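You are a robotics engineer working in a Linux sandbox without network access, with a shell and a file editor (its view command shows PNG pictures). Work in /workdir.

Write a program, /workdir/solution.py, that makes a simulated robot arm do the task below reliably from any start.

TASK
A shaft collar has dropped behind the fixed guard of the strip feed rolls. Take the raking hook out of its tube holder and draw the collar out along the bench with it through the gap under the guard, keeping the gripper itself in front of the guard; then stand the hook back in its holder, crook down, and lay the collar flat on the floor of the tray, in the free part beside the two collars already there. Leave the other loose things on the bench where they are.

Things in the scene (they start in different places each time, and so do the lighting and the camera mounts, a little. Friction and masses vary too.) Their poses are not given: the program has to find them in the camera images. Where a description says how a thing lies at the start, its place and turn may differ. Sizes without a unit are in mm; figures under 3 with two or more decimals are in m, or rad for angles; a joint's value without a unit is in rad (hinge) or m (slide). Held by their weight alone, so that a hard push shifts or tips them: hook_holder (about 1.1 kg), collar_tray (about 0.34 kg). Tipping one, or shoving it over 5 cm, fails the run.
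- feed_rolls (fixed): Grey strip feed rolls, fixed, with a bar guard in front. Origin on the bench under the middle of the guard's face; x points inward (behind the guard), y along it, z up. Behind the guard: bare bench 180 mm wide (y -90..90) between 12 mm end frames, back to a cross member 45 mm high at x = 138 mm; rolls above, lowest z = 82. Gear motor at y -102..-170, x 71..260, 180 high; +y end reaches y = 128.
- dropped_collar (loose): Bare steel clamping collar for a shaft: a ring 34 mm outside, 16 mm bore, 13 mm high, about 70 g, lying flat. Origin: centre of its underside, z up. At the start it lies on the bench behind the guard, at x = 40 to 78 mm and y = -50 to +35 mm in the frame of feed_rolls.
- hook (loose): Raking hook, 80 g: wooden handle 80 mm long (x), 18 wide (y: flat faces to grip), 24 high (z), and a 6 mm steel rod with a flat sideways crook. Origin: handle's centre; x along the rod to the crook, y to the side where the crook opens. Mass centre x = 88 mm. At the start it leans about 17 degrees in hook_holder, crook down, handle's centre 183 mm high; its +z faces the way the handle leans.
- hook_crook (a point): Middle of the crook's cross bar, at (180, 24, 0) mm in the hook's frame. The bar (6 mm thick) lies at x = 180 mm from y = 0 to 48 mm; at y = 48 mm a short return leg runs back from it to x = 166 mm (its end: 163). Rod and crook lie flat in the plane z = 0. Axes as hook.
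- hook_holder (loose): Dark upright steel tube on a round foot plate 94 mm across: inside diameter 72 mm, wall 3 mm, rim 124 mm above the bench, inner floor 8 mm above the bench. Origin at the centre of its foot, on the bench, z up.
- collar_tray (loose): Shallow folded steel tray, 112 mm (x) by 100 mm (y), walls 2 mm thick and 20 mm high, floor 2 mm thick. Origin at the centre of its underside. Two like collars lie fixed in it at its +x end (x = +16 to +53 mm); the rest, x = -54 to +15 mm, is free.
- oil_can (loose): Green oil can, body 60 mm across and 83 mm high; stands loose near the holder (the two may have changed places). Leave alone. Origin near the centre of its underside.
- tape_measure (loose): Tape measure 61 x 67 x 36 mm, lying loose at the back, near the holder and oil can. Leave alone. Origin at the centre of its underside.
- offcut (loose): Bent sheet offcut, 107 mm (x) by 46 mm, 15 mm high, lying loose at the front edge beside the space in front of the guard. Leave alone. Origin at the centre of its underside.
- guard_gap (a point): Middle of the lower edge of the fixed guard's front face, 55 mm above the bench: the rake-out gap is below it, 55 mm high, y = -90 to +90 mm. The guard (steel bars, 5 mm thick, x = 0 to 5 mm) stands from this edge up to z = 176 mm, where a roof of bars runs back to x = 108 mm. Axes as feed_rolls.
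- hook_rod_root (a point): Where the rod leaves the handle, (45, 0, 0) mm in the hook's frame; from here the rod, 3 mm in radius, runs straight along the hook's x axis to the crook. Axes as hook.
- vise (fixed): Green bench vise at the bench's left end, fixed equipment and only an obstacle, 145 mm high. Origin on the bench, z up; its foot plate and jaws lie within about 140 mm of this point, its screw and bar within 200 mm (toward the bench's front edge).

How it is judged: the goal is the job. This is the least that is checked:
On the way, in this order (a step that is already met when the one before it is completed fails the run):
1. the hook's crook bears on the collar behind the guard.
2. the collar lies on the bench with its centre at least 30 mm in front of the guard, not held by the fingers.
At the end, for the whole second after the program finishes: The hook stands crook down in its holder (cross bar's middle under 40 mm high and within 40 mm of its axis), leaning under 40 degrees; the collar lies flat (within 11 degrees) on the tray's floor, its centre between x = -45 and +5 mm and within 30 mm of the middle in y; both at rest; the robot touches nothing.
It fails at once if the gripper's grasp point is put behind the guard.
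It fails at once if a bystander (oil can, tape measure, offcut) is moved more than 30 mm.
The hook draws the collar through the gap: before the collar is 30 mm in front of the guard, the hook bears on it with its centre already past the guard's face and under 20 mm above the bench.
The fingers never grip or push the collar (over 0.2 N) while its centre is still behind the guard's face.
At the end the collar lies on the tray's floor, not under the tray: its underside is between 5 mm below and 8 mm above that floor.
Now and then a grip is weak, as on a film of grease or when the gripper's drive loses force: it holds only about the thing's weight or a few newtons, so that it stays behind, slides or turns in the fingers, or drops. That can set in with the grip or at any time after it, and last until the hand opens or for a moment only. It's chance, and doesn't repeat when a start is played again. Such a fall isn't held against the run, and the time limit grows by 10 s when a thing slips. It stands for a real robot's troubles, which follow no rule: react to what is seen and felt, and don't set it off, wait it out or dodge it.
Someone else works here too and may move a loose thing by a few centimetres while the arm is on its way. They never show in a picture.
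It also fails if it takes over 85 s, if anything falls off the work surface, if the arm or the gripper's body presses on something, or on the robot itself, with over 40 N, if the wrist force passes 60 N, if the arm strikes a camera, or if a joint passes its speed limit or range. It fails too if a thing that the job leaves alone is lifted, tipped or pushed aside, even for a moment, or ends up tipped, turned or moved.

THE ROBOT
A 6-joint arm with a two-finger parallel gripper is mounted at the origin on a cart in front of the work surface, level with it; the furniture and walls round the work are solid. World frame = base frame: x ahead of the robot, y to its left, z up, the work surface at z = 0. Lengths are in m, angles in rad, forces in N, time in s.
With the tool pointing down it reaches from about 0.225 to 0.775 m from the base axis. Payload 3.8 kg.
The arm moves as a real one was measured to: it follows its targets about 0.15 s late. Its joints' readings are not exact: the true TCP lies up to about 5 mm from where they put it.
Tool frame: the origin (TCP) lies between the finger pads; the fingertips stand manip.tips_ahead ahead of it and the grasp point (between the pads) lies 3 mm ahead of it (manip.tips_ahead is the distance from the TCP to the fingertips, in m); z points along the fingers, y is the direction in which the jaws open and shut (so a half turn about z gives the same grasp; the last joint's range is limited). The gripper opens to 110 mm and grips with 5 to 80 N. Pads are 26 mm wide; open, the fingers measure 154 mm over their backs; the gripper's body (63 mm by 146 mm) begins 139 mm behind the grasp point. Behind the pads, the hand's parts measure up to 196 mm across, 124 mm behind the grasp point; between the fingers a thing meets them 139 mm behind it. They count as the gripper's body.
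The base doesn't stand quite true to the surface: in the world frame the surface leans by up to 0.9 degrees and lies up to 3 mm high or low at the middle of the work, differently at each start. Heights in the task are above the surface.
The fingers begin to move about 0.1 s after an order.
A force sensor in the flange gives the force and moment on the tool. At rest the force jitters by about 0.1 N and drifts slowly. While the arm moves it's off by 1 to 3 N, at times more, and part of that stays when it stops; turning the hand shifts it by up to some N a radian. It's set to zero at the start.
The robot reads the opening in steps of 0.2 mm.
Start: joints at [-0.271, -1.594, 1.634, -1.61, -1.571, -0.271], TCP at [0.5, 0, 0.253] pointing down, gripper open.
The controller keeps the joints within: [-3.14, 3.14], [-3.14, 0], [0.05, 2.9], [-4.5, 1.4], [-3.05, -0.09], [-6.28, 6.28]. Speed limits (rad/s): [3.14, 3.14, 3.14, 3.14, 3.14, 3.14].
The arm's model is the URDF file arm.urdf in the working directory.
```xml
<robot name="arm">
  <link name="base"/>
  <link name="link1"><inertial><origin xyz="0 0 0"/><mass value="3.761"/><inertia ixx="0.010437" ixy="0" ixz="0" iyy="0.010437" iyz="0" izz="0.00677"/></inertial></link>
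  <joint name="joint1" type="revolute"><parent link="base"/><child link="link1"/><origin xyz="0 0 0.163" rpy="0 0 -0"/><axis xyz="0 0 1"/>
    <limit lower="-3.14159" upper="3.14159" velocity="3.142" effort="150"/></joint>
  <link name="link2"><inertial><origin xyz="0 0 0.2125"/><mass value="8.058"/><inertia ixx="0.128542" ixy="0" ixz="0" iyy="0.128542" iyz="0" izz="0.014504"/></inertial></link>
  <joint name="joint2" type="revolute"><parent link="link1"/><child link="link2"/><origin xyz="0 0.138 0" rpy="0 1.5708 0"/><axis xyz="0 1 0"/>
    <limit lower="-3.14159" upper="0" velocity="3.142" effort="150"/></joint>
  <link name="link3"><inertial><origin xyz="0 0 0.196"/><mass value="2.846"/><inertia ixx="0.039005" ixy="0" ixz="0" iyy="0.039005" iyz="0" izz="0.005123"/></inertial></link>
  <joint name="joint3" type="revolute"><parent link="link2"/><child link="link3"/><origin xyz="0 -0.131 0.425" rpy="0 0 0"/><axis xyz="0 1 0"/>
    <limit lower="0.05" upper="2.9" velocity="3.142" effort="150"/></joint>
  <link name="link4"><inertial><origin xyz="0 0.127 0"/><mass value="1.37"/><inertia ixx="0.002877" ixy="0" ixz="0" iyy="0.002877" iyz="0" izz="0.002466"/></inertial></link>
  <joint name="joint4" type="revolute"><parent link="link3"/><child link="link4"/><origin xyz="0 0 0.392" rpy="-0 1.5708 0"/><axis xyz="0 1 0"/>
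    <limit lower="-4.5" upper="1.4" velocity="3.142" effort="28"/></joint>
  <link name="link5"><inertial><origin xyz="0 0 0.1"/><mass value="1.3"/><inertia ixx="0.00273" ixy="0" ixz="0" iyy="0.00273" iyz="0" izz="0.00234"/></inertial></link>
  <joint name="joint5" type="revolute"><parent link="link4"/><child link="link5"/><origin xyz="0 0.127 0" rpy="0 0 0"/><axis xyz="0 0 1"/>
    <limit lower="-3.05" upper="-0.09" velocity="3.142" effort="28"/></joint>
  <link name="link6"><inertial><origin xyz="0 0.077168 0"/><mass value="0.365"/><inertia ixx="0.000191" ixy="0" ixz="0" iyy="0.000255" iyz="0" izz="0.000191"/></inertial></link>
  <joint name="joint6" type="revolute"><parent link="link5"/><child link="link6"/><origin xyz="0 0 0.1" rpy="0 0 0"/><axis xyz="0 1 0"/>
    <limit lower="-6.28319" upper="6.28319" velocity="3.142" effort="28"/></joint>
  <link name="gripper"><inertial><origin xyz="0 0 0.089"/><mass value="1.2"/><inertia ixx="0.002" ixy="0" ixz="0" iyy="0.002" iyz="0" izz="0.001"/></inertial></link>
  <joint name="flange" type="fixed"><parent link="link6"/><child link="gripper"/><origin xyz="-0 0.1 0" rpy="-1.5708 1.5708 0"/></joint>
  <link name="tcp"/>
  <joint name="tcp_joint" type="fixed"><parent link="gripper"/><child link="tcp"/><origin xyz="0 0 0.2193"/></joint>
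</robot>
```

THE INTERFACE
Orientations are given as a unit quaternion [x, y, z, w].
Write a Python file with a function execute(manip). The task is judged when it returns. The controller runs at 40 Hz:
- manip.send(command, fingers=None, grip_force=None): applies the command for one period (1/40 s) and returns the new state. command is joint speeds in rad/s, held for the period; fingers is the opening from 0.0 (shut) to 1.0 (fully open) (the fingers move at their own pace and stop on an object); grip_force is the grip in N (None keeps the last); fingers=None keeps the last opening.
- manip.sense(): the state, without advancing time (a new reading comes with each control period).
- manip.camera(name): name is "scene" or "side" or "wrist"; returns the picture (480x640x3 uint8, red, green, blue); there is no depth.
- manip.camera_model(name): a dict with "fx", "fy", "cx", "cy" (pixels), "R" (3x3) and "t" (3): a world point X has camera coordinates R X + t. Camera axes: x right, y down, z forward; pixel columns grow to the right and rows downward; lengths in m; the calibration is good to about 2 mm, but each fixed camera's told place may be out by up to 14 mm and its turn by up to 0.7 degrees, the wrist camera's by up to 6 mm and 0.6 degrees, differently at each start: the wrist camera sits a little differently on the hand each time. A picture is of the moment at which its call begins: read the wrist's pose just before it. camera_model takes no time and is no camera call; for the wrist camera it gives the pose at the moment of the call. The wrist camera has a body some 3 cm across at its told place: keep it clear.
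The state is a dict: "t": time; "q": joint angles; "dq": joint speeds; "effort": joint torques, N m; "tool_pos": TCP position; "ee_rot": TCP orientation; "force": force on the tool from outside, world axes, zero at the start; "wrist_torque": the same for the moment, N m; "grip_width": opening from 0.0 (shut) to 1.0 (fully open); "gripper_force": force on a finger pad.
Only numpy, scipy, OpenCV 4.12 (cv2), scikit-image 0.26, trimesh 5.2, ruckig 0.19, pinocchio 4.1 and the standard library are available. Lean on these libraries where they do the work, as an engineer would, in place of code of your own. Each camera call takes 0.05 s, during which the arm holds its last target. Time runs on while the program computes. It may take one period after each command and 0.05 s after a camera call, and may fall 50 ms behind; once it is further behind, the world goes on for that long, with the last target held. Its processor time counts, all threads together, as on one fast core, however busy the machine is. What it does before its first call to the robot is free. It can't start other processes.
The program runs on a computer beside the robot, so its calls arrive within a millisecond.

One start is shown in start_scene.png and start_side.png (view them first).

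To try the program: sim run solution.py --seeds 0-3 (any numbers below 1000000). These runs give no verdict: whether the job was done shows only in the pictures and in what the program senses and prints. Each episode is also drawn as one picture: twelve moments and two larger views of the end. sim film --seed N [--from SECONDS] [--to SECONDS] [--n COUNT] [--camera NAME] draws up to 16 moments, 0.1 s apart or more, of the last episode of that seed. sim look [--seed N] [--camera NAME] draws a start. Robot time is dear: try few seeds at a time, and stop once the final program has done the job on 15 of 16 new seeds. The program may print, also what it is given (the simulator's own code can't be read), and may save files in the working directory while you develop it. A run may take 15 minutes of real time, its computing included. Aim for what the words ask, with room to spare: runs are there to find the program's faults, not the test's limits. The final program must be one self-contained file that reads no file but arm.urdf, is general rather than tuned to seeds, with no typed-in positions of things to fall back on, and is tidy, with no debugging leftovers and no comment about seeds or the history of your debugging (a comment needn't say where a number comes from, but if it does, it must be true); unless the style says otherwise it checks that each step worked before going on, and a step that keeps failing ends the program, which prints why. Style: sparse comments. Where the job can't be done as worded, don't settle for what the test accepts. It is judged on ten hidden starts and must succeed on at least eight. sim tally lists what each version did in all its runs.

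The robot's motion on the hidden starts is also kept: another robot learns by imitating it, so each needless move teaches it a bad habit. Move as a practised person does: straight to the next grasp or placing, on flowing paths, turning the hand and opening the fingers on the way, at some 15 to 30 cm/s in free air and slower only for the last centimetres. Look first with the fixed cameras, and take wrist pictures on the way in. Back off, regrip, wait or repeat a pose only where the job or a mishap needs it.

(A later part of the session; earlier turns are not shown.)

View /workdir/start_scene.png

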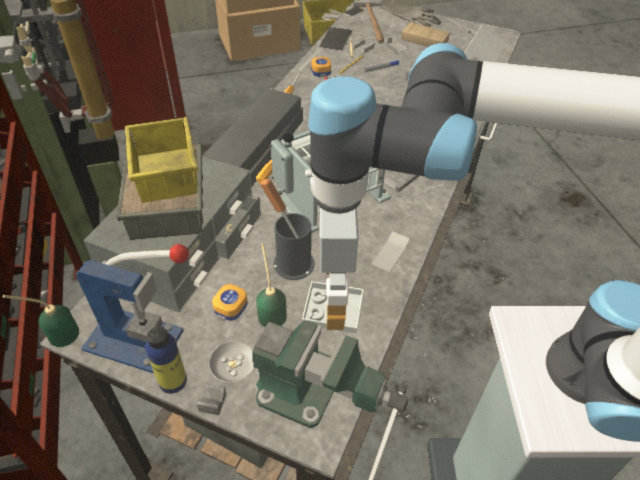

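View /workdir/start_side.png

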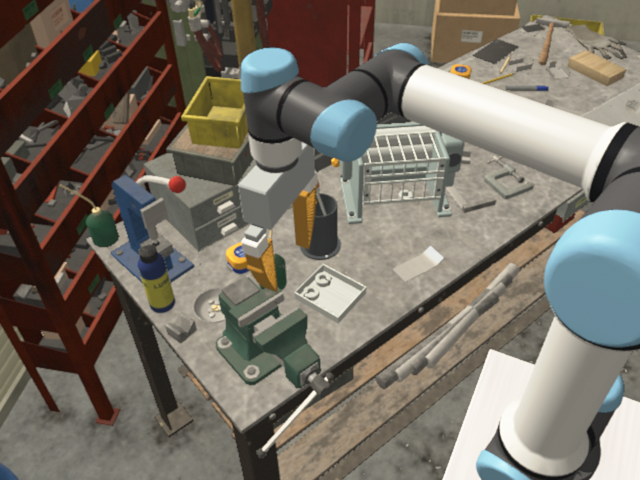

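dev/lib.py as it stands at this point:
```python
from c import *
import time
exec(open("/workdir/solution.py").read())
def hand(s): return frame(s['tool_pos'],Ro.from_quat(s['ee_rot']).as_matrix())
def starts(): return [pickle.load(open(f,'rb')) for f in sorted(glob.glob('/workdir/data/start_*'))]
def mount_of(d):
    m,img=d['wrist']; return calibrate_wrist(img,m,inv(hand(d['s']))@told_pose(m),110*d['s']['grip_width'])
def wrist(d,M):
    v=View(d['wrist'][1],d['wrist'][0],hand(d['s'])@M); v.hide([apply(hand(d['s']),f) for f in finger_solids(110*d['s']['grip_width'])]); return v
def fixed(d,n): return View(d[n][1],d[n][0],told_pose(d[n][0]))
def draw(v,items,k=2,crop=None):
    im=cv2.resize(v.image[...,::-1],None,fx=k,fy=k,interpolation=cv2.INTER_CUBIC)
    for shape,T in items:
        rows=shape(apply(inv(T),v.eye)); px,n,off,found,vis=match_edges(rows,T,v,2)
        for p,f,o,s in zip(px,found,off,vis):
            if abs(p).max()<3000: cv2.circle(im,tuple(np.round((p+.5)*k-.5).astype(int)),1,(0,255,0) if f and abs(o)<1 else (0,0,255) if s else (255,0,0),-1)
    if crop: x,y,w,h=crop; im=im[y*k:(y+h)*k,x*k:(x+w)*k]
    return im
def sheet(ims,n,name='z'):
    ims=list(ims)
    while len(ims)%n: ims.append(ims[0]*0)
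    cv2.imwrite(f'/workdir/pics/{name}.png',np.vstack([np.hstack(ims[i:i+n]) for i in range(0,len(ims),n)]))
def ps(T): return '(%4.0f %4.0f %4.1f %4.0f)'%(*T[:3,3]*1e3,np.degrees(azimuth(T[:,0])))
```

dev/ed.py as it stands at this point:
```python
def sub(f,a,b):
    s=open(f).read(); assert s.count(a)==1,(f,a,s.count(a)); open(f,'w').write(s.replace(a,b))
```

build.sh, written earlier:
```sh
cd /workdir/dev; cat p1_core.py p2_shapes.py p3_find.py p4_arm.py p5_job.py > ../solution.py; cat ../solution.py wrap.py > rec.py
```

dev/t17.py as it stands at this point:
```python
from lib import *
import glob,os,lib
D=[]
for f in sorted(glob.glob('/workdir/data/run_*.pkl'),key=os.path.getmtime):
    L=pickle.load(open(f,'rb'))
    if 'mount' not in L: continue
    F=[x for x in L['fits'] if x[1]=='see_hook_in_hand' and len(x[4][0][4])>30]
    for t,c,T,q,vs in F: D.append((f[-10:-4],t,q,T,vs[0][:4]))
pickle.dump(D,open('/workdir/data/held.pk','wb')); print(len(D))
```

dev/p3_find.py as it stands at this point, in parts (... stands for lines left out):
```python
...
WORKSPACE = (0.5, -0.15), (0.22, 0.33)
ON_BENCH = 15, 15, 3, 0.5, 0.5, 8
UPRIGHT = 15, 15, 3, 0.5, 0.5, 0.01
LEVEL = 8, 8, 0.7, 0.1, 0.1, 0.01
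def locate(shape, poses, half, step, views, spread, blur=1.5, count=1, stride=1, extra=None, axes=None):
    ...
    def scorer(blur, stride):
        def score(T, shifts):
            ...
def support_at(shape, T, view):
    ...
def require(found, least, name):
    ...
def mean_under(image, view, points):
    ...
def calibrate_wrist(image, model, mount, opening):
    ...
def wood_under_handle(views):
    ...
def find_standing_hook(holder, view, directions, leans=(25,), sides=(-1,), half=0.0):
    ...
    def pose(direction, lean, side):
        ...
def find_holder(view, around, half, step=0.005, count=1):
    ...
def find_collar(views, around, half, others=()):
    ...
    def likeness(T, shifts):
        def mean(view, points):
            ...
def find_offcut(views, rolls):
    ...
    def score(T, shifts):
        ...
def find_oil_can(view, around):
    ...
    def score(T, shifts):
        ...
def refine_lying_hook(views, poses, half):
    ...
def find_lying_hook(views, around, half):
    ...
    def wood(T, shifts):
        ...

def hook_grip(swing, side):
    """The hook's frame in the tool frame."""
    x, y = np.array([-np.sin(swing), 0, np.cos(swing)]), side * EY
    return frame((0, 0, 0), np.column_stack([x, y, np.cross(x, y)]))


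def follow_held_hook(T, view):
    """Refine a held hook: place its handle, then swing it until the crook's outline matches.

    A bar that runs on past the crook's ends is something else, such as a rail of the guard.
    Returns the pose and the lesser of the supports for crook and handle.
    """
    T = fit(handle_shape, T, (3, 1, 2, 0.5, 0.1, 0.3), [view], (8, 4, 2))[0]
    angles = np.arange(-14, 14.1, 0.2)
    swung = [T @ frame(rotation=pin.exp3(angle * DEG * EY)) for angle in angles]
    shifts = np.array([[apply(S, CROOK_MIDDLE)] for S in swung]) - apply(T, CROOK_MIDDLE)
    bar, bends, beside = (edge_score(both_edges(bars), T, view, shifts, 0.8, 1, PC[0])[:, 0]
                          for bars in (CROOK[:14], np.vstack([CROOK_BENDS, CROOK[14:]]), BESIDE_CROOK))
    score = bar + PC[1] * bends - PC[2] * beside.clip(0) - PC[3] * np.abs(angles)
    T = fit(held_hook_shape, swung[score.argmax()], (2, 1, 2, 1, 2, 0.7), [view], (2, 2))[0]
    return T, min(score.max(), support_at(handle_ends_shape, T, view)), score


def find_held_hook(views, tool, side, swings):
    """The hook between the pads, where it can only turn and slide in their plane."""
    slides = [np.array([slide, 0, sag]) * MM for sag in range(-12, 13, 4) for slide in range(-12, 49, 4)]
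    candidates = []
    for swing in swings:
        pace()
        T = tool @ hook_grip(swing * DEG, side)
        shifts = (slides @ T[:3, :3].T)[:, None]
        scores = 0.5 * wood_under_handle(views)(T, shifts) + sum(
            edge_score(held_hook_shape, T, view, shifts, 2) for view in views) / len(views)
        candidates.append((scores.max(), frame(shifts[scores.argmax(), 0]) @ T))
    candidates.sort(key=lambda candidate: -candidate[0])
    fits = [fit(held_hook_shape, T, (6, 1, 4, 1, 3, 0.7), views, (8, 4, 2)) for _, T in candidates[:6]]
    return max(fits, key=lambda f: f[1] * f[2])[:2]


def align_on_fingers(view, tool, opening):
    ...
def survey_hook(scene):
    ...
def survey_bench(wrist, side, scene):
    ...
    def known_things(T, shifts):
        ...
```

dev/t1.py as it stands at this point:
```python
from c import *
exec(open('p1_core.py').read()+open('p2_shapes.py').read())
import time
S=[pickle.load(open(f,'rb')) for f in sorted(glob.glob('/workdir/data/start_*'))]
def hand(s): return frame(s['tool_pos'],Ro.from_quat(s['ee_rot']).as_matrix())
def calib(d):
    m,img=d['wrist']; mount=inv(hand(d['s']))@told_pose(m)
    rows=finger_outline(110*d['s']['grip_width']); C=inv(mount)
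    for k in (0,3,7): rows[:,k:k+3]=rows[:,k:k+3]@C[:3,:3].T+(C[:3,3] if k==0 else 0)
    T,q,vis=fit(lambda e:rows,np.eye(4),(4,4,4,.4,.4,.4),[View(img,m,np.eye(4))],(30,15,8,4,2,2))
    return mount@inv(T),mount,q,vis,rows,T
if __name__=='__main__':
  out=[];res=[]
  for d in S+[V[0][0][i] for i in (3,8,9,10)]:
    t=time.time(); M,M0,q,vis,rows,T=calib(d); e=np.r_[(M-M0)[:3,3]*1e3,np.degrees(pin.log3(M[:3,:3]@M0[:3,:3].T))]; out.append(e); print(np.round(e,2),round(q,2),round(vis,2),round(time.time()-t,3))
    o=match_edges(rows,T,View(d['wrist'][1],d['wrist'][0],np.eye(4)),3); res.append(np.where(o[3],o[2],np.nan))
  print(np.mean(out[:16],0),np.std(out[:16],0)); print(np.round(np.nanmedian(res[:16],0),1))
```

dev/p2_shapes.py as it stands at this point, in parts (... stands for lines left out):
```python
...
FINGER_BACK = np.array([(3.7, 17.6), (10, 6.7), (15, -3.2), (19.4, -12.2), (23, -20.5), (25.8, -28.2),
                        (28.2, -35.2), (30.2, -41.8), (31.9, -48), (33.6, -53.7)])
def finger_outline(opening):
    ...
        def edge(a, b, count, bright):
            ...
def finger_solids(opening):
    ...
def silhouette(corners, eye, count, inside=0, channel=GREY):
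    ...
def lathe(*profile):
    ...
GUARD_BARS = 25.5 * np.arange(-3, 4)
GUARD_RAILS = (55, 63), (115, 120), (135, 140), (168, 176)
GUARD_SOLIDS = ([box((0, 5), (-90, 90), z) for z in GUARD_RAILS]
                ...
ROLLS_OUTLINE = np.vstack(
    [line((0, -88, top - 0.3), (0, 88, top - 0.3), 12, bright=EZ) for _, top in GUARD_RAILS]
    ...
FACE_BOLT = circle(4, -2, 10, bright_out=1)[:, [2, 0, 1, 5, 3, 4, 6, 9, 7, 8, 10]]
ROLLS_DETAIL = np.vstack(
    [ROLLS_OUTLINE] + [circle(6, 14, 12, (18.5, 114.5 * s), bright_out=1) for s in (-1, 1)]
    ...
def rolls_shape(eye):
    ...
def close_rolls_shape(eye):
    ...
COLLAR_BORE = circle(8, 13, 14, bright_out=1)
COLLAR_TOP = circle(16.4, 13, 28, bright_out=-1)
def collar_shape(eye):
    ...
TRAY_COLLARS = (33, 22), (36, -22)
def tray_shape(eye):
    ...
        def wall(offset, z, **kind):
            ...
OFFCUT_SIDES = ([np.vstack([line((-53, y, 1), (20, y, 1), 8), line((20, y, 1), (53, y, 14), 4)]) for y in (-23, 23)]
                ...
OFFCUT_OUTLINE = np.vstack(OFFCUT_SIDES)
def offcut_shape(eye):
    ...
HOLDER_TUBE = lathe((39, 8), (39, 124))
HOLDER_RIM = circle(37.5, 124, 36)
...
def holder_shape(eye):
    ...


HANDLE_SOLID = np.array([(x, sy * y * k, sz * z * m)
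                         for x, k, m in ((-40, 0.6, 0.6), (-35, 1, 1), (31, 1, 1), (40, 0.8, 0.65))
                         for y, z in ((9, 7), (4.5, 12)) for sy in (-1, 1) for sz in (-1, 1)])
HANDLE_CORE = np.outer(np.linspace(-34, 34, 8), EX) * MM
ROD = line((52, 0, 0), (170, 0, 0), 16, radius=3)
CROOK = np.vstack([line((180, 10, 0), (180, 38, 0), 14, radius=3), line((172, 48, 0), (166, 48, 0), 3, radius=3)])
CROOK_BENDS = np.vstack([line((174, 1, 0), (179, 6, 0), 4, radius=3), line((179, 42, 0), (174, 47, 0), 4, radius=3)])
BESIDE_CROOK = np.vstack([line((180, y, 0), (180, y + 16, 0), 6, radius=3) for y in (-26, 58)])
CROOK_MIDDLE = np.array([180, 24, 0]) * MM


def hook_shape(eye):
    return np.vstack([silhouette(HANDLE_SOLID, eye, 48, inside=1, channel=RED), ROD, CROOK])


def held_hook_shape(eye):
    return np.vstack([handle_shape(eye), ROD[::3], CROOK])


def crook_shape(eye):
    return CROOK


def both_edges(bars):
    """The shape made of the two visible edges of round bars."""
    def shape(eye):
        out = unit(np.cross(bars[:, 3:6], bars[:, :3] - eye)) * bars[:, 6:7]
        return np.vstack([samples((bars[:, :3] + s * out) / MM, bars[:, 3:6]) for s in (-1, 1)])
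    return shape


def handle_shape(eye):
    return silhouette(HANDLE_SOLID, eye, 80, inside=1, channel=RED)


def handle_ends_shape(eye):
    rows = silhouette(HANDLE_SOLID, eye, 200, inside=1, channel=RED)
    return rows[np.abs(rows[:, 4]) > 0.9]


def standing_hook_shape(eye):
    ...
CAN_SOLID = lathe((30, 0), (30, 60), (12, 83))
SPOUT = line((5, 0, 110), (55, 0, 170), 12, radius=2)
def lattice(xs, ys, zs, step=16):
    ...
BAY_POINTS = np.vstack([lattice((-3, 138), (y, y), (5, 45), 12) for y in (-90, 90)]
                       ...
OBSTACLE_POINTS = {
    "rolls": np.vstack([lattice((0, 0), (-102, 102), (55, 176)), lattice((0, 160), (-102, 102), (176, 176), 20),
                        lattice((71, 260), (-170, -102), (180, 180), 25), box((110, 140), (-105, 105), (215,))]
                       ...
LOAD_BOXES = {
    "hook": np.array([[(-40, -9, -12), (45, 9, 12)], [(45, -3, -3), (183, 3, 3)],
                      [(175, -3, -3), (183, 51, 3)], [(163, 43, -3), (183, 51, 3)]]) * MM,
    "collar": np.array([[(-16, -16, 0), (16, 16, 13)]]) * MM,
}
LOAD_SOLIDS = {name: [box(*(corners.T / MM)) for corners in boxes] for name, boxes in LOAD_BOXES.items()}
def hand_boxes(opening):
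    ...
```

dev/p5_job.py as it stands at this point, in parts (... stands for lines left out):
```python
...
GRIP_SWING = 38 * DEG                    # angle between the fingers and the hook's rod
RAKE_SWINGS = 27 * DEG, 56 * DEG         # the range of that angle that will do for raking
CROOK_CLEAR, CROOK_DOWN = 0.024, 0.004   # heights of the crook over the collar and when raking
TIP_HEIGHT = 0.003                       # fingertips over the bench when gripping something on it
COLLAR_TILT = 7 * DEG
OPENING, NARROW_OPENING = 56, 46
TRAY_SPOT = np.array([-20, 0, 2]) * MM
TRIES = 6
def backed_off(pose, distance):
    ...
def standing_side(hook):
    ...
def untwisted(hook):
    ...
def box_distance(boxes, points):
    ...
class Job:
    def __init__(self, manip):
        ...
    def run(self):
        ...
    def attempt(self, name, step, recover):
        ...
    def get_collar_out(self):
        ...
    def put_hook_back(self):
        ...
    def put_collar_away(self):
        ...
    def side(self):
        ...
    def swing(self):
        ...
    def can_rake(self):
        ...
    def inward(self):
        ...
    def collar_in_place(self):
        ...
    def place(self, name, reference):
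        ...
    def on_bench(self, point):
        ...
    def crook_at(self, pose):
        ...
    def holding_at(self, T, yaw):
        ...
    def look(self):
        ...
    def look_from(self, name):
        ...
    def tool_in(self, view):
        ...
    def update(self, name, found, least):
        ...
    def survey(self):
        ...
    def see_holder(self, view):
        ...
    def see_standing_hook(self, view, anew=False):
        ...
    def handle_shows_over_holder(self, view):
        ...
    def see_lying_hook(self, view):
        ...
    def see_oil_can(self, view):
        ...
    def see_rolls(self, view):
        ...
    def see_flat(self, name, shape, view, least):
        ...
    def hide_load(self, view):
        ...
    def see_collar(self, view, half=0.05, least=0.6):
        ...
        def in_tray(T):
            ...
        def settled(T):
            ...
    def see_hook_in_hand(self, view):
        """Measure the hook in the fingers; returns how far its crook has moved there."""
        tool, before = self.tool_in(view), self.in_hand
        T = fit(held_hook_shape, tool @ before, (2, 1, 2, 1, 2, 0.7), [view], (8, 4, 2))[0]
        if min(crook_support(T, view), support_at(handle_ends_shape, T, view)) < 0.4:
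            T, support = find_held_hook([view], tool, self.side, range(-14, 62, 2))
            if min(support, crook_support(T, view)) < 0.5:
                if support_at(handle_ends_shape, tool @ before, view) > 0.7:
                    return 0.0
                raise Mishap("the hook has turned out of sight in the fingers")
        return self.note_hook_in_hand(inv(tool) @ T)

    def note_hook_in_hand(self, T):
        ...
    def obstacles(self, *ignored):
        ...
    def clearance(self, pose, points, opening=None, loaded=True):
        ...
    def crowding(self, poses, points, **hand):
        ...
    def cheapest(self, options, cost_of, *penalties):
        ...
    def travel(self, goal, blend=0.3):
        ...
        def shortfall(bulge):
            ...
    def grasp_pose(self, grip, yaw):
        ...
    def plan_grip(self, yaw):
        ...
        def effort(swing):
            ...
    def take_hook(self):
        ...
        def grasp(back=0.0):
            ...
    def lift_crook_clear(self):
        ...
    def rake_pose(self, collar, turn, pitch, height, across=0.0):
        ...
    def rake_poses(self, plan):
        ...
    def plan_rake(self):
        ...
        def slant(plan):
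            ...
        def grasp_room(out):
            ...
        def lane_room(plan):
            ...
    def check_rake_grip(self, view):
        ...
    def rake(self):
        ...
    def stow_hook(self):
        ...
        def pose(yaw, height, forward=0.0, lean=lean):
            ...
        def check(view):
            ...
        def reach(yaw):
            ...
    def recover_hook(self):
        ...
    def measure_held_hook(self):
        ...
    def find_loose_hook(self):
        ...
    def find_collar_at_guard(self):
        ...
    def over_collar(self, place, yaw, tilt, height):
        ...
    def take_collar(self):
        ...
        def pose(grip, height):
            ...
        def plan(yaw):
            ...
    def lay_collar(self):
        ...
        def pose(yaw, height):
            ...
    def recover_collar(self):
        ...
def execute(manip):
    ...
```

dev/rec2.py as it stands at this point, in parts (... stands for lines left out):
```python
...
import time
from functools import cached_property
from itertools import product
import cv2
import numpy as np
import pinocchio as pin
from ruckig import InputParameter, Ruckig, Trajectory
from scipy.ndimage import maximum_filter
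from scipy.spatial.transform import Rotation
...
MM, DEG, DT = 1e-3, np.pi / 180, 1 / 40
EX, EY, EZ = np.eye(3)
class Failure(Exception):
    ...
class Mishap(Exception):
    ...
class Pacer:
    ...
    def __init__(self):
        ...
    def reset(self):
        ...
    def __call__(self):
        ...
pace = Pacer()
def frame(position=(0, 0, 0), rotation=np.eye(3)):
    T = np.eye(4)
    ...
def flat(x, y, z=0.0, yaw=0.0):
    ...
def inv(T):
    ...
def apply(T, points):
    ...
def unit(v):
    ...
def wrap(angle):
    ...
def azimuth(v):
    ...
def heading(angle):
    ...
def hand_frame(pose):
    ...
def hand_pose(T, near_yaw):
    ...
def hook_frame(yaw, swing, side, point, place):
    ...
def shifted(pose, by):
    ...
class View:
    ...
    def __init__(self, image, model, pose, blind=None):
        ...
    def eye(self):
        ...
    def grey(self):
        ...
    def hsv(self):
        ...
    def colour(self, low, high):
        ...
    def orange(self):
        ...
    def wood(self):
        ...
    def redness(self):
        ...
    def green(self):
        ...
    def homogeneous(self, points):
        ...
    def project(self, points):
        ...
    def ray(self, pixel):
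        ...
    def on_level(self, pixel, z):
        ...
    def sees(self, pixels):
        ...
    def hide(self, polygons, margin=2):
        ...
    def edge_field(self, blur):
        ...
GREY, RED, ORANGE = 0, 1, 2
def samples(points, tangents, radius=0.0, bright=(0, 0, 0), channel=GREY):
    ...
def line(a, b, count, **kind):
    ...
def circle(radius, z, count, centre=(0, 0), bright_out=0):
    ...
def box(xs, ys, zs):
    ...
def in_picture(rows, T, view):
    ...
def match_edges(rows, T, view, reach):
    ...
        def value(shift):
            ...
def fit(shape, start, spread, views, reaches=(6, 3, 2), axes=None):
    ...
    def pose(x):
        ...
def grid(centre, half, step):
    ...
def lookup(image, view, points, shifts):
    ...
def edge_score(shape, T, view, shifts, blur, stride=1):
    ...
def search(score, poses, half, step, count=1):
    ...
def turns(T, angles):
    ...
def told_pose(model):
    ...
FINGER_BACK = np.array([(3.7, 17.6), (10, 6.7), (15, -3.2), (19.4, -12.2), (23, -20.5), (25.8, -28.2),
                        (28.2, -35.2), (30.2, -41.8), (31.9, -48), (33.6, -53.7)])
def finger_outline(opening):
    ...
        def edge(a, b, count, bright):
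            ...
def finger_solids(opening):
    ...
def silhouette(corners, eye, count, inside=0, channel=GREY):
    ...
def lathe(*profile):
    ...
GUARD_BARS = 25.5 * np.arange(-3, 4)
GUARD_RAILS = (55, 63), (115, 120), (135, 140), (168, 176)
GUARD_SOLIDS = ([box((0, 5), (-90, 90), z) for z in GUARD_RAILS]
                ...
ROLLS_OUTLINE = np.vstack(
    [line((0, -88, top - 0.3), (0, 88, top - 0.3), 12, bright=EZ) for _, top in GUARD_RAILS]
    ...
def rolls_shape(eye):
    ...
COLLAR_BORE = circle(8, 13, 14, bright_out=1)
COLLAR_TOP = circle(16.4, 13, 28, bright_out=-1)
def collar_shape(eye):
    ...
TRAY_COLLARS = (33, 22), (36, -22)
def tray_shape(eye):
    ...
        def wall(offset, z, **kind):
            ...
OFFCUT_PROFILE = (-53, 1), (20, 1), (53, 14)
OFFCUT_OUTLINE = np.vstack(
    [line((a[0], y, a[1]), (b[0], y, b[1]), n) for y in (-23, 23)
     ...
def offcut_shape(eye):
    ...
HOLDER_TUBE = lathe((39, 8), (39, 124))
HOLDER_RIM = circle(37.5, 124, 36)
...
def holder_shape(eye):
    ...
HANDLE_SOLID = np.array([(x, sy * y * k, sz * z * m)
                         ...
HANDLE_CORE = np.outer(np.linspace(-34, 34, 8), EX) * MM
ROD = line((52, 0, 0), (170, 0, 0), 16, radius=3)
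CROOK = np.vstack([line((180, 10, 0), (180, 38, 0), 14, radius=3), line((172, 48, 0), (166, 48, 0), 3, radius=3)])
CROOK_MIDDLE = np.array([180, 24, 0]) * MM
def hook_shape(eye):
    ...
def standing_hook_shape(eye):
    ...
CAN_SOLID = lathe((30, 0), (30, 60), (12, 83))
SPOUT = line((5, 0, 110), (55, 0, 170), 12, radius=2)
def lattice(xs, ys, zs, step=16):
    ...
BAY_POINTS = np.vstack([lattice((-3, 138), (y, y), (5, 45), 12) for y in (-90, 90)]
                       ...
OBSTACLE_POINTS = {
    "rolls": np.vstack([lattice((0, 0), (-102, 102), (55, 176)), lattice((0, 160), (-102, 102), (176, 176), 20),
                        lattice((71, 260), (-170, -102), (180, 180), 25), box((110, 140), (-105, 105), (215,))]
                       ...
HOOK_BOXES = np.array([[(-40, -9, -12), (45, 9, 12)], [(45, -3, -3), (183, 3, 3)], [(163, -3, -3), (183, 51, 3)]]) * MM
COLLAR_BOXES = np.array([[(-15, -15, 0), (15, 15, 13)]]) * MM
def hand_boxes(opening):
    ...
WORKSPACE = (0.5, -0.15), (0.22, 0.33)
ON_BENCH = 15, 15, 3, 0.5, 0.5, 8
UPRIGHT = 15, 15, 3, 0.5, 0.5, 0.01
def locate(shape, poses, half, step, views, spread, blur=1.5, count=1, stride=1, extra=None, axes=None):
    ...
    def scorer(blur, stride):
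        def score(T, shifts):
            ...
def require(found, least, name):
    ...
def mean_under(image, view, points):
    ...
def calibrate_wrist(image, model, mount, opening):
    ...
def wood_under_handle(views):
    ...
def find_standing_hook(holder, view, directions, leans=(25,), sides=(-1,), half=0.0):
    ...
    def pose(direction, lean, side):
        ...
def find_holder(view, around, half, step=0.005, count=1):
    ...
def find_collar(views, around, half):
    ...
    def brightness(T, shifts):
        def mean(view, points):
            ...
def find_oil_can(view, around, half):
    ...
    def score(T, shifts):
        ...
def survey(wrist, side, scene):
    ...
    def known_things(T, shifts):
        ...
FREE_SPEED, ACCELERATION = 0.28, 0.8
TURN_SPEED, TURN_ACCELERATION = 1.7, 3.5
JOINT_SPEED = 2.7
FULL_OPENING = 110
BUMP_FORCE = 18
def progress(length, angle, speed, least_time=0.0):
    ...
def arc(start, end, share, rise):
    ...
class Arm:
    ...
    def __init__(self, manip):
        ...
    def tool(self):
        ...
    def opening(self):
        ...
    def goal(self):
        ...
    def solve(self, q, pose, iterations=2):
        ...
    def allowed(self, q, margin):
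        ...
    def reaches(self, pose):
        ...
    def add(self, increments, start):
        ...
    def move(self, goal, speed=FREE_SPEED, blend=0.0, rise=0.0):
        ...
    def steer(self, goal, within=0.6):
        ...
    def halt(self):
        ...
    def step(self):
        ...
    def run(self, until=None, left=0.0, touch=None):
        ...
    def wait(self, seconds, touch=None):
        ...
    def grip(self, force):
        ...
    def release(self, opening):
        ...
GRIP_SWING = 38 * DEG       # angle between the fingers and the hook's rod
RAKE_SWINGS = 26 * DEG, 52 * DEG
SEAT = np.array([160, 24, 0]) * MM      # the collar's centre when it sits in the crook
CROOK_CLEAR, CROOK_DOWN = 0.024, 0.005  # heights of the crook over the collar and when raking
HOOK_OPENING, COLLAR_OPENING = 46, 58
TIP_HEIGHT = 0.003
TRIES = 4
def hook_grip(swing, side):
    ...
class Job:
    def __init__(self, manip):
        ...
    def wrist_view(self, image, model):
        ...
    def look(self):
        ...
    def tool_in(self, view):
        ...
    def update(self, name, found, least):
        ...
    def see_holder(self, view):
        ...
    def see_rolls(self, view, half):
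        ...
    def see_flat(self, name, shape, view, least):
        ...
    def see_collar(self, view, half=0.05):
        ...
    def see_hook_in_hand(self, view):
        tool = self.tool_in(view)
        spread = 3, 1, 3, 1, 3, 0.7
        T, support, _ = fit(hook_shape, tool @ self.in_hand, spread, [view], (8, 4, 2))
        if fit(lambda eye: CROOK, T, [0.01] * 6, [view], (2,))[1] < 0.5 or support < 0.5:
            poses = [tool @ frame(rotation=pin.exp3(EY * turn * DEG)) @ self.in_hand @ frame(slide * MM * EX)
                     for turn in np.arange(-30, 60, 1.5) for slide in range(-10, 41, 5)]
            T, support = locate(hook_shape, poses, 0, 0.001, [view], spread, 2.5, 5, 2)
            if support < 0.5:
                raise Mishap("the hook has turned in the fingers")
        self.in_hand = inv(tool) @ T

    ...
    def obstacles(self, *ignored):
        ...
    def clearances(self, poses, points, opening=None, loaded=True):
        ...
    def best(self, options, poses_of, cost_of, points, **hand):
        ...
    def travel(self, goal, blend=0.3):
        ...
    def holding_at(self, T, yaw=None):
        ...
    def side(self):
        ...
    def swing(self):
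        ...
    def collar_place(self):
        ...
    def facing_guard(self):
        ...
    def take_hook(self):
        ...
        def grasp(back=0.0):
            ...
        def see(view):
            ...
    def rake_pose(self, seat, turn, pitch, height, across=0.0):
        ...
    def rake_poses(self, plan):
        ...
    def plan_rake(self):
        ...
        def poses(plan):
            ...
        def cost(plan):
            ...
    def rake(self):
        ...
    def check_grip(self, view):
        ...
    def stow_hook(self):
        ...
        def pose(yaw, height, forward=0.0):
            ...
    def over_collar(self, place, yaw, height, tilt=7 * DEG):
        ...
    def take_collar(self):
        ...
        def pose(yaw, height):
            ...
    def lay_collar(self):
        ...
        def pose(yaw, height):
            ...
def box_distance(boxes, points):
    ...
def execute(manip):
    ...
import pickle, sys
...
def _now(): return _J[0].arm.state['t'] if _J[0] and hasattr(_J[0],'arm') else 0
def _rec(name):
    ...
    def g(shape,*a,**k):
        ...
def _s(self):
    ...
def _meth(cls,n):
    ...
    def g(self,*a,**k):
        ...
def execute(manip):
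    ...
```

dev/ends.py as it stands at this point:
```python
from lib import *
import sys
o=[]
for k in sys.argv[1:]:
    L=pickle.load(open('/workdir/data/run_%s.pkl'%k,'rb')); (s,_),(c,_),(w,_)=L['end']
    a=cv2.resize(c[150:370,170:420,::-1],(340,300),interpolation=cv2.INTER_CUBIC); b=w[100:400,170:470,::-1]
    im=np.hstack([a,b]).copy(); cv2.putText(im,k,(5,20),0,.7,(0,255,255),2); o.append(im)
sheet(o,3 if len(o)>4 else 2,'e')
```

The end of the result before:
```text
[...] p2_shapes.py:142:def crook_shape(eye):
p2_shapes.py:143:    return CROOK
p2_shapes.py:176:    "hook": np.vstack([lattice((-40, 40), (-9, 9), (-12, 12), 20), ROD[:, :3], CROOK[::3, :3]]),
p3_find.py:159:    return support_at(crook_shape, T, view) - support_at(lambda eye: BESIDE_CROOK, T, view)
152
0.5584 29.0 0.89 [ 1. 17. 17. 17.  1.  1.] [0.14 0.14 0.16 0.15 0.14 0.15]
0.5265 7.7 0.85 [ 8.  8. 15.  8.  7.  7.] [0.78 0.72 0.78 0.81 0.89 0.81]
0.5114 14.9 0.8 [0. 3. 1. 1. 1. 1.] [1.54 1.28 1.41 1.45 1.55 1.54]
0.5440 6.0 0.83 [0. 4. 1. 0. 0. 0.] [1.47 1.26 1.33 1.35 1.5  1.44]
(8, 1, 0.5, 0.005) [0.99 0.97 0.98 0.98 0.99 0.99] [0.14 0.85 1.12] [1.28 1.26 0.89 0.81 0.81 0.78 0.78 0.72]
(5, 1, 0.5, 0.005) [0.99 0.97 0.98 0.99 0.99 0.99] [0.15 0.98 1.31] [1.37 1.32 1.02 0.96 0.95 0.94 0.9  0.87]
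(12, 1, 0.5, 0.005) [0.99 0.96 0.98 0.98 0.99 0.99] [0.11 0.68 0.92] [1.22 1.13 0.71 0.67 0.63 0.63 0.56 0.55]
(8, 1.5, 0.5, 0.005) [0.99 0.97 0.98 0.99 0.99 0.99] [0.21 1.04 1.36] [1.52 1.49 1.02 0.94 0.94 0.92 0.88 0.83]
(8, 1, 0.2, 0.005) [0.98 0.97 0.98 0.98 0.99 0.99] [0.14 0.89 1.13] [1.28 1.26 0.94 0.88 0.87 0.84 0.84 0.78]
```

```bash
cd /workdir/dev && cat > t19.py <<'E'
from lib import *
import lib
D=pickle.load(open('/workdir/data/held.pk','rb')); lib.PC=(8,1.25,.5,.005); out=[]
for k,t,q,T,a in D:
    v=View(*a); t0=time.process_time(); r=follow_held_hook(T,v); dt=time.process_time()-t0; e=np.linalg.norm(apply(r[0],CROOK_MIDDLE)-apply(T,CROOK_MIDDLE))*1e3
    if e>3 or r[2].max()<.8 or r[1]<.5:
        h=support_at(handle_ends_shape,r[0],v); print(k,round(t,1),round(q,2),round(e),round(r[2].max(),2),round(h,2),round(dt,3))
        o=draw(v,[(held_hook_shape,r[0])],1,(250,0,180,480)); cv2.putText(o,'%.2f %.2f'%(r[2].max(),h),(5,470),0,.6,(0,255,255),2); out.append(o)
sheet(out,10)
E
OMP_NUM_THREADS=1 python t19.py
```

View /workdir/pics/z.png

```text
0.5248 6.1 0.29 23 1.33 1.0 0.027
0.5248 7.3 0.13 30 0.55 0.0 0.024
0.5584 22.9 0.25 20 0.07 0.57 0.029
0.5584 23.4 0.22 19 0.06 0.57 0.031
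0.5584 29.0 0.89 1 0.18 1.0 0.03
0.5527 5.0 0.42 30 1.12 0.0 0.033
0.5265 7.7 0.85 4 0.84 1.0 0.029
0.5265 12.8 0.15 29 0.36 0.0 0.027
0.5265 13.5 0.44 0 0.79 0.5 0.029
0.5265 14.2 0.53 0 0.74 0.56 0.027
0.5114 11.8 0.6 8 0.85 1.0 0.026
0.5114 13.1 0.04 20 0.1 0.0 0.026
0.5313 5.1 0.6 9 1.7 0.5 0.028
0.5313 6.5 0.46 36 0.92 0.0 0.028
0.5014 20.8 0.72 7 1.15 1.0 0.029
```

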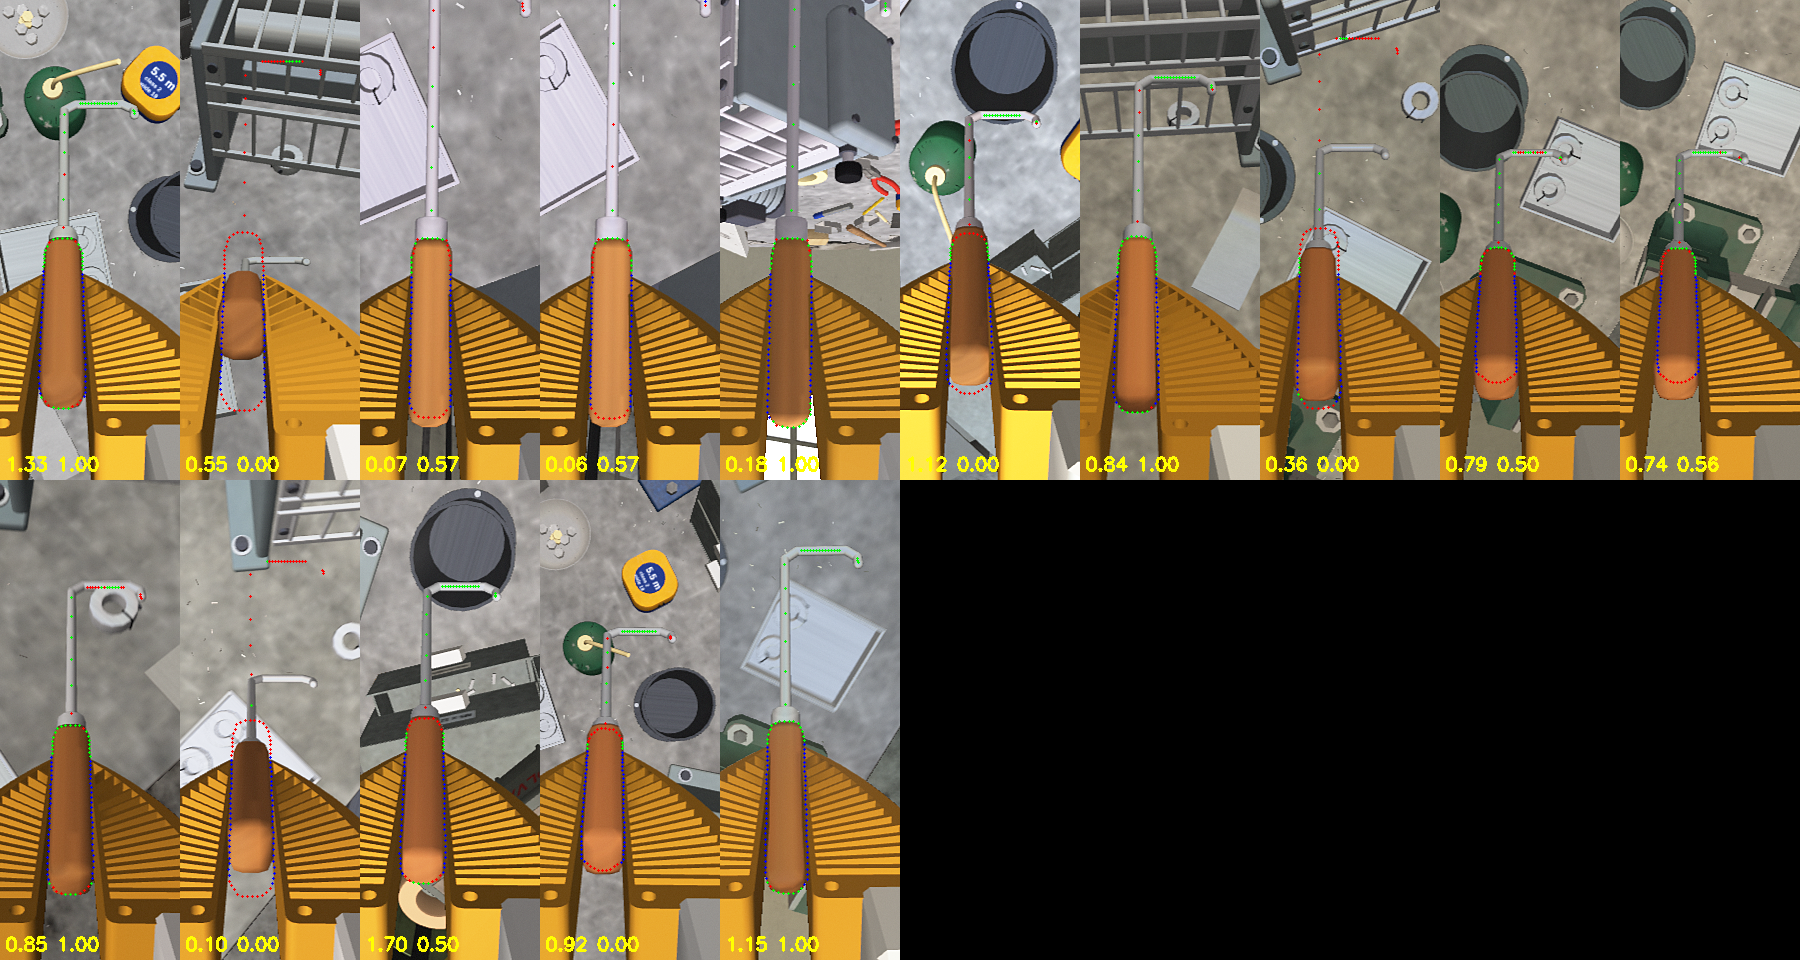

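```bash
cd /workdir/dev && python - <<'E'
from ed import sub
s=open('p3_find.py').read(); a=s.index('def follow_held_hook'); b=s.index('def find_held_hook')
open('p3_find.py','w').write(s[:a]+'''def follow_held_hook(T, view):
    """Swing a held hook until its crook's outline matches, then get its distance from the handle's ends.

    A bar that runs on past the crook's ends is something else, such as a rail of the guard.
    Returns the pose, and how well the crook and the handle's ends match.
    """
    def along_sight(T):
        tip = apply(T, CROOK_MIDDLE * EX)
        across = unit(np.cross(tip - view.eye, T[:3, 1]))
        return frame(tip, np.column_stack([np.cross(T[:3, 1], across), T[:3, 1], across]))

    angles = np.arange(-14, 14.1, 0.2)
    swung = [T @ frame(rotation=pin.exp3(angle * DEG * EY)) for angle in angles]
    shifts = np.array([[apply(S, CROOK_MIDDLE)] for S in swung]) - apply(T, CROOK_MIDDLE)
    bar, bends, beside = (edge_score(both_edges(bars), T, view, shifts, 0.8, 1, 8)[:, 0]
                          for bars in (CROSS_BAR, CROOK_BENDS, BESIDE_CROOK))
    score = bar + 1.25 * bends - 0.5 * beside.clip(0) - 0.005 * np.abs(angles)
    T = fit(handle_ends_shape, swung[score.argmax()], (8, 0.01, 0.01, 0.01, 4, 0.01), [view], (24, 10, 4), along_sight)[0]
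    T = fit(held_hook_shape, T, (2, 1, 2, 1, 2, 0.7), [view], (2, 2))[0]
    return T, score.max(), support_at(handle_ends_shape, T, view)


'''+s[b:])
sub('p2_shapes.py','''CROOK = np.vstack([line((180, 10, 0), (180, 38, 0), 14, radius=3), line((172, 48, 0), (166, 48, 0), 3, radius=3)])
CROOK_BENDS = np.vstack([line((174, 1, 0), (179, 6, 0), 4, radius=3), line((179, 42, 0), (174, 47, 0), 4, radius=3)])
''','''CROSS_BAR, RETURN_LEG = line((180, 10, 0), (180, 38, 0), 14, radius=3), line((172, 48, 0), (166, 48, 0), 3, radius=3)
CROOK = np.vstack([CROSS_BAR, RETURN_LEG])
CROOK_BENDS = np.vstack([line((174, 1, 0), (179, 6, 0), 4, radius=3), line((179, 42, 0), (174, 47, 0), 4, radius=3),
                         RETURN_LEG])
''')
sub('p2_shapes.py','''def handle_shape(eye):
    return silhouette(HANDLE_SOLID, eye, 80, inside=1, channel=RED)


''','')
sub('p2_shapes.py','''np.vstack([handle_shape(eye), ROD[::3], CROOK])''','''np.vstack([silhouette(HANDLE_SOLID, eye, 80, inside=1, channel=RED), ROD[::3], CROOK])''')
sub('p2_shapes.py','''def crook_shape(eye):
    return CROOK


''','')
s=open('p5_job.py').read(); a=s.index('        tool, before = self.tool_in(view), self.in_hand\n'); b=s.index('        return self.note_hook_in_hand(inv(tool) @ T)')
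open('p5_job.py','w').write(s[:a]+'''        tool = self.tool_in(view)
        T, crook, ends = follow_held_hook(tool @ self.in_hand, view)
        if min(crook, ends) < 0.65:
            T, crook, ends = follow_held_hook(find_held_hook([view], tool, self.side, range(-14, 62, 2))[0], view)
        if crook < 0.65 or ends < 0.4:
            if support_at(handle_ends_shape, tool @ self.in_hand, view) > 0.7:
                return 0.0
            raise Mishap("the hook has turned out of sight in the fingers")
'''+s[b:])
E
sh build.sh; cat > t20.py <<'E'
from lib import *
import lib,glob,os
MS={}
D=pickle.load(open('/workdir/data/held.pk','rb')); out=[]
_f=find_held_hook; cnt=[0]
def fh(*a): cnt[0]+=1; return _f(*a)
lib.find_held_hook=fh; E=[]; rng=np.random.default_rng(0)
for k,t,q,T,a in D:
    if k not in MS: MS[k]=pickle.load(open('/workdir/data/run_%s.pkl'%k,'rb'))['mount'][0]
    v=View(*a); tool=v.pose@inv(MS[k]); H=inv(tool)@T; R=[]
    for d in (0,-9,-4,4,9):
        J=Job.__new__(Job); J.mount=MS[k]; J.hook_slipped=False; J.in_hand=H@frame((rng.uniform(-3,3,3)*[1,0,1]*MM)*(d!=0),pin.exp3(d*DEG*EY)); cnt[0]=0
        try: m=J.see_hook_in_hand(v); R.append((apply(J.in_hand,CROOK_MIDDLE)*1e3,cnt[0],J.in_hand,J.swing/DEG,m))
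        except Mishap: R.append((np.full(3,np.nan),1,H,0,1))
    e=[np.linalg.norm(r[0]-R[0][0]) for r in R[1:]]; e0=np.linalg.norm(R[0][0]-apply(H,CROOK_MIDDLE)*1e3); E.append(e+[e0])
    if not max(e+[e0])<3 or R[0][1]:
        print(k,round(t,1),round(q,2),'moved %.0f'%e0,np.round(e),[r[1] for r in R],np.round(R[0][2][:3,3]*1e3),round(R[0][3]))
        o=draw(v,[(held_hook_shape,tool@R[0][2])],1,(250,0,180,480)); cv2.putText(o,'%s %.1f'%(k[2:],t),(5,470),0,.6,(0,255,255),2); out.append(o)
print(np.nanmedian(E,0)); sheet(out,10)
E
OMP_NUM_THREADS=1 python t20.py
```

View /workdir/pics/z.png

```text
0.5248 6.1 0.29 moved 22 [0. 0. 0. 0.] [0, 0, 0, 0, 1] [-2. -0. -1.] 32
0.5248 7.3 0.13 moved 127 [0. 0. 0. 0.] [1, 1, 1, 1, 1] [-4. -0.  1.] -10
0.5584 22.9 0.25 moved nan [nan nan nan nan] [1, 1, 1, 1, 1] [ 8. -1. 13.] 0
0.5584 23.4 0.22 moved nan [nan nan nan nan] [1, 1, 1, 1, 1] [ 8. -1. 12.] 0
0.5584 29.0 0.89 moved 0 [nan nan nan nan] [1, 1, 1, 1, 1] [ 6. -0.  2.] 62
0.5527 5.0 0.42 moved 30 [ 0.  0.  0. 69.] [0, 0, 0, 0, 0] [-4.  0. -2.] 26
0.5527 6.3 0.58 moved 18 [1. 0. 0. 0.] [0, 0, 0, 0, 0] [-4.  0. -2.] 26
0.5527 7.5 0.53 moved 17 [1. 1. 0. 1.] [0, 0, 0, 0, 0] [-3.  0. -0.] 27
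0.5527 8.2 0.54 moved 17 [0. 0. 0. 0.] [0, 0, 0, 0, 0] [-4.  0. -2.] 26
0.5527 11.3 0.59 moved 17 [0. 1. 1. 1.] [0, 0, 0, 0, 0] [-4.  0. -2.] 26
0.5527 12.5 0.58 moved 17 [0. 0. 0. 0.] [0, 0, 0, 0, 0] [-4.  0. -2.] 26
0.5527 13.3 0.76 moved 18 [0. 0. 0. 0.] [0, 0, 0, 0, 0] [-4.  0. -3.] 26
0.5265 7.7 0.85 moved 4 [3. 3. 3. 3.] [0, 0, 0, 0, 0] [-1.  0. -1.] 39
0.5265 12.8 0.15 moved 54 [0. 0. 0. 0.] [1, 0, 0, 1, 1] [-5.  0. -6.] 20
0.5265 13.5 0.44 moved 26 [0. 0. 0. 0.] [0, 0, 0, 0, 0] [-5.  0. -6.] 19
0.5265 14.2 0.53 moved 26 [1. 1. 1. 0.] [0, 1, 1, 0, 0] [-5. -0. -6.] 19
0.5265 14.9 0.55 moved 27 [0. 0. 0. 0.] [0, 0, 0, 0, 0] [-5.  0. -7.] 19
0.5114 11.8 0.6 moved 8 [0. 0. 0. 2.] [0, 0, 0, 0, 0] [-1.  0. -2.] 32
0.5114 13.1 0.04 moved 70 [0. 0. 0. 0.] [1, 1, 1, 1, 1] [ -8.   0. -11.] 7
0.5114 13.7 0.64 moved 2 [7. 0. 0. 1.] [0, 0, 0, 0, 0] [ -8.   0. -11.] 7
0.5440 6.0 0.83 moved 1 [0. 0. 0. 0.] [1, 1, 1, 1, 1] [ 1. -0.  1.] 38
0.5313 5.1 0.6 moved 8 [0. 0. 0. 0.] [0, 0, 0, 0, 0] [-2. -0. -2.] 31
0.5313 6.5 0.46 moved 31 [0. 0. 1. 1.] [0, 0, 0, 1, 1] [-5.  0. -6.] 19
0.5014 20.8 0.72 moved 7 [0. 0. 0. 0.] [0, 0, 0, 0, 0] [11. -0.  9.] 44
[0.04934561 0.04102323 0.038081   0.05043977 0.22528527]
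```

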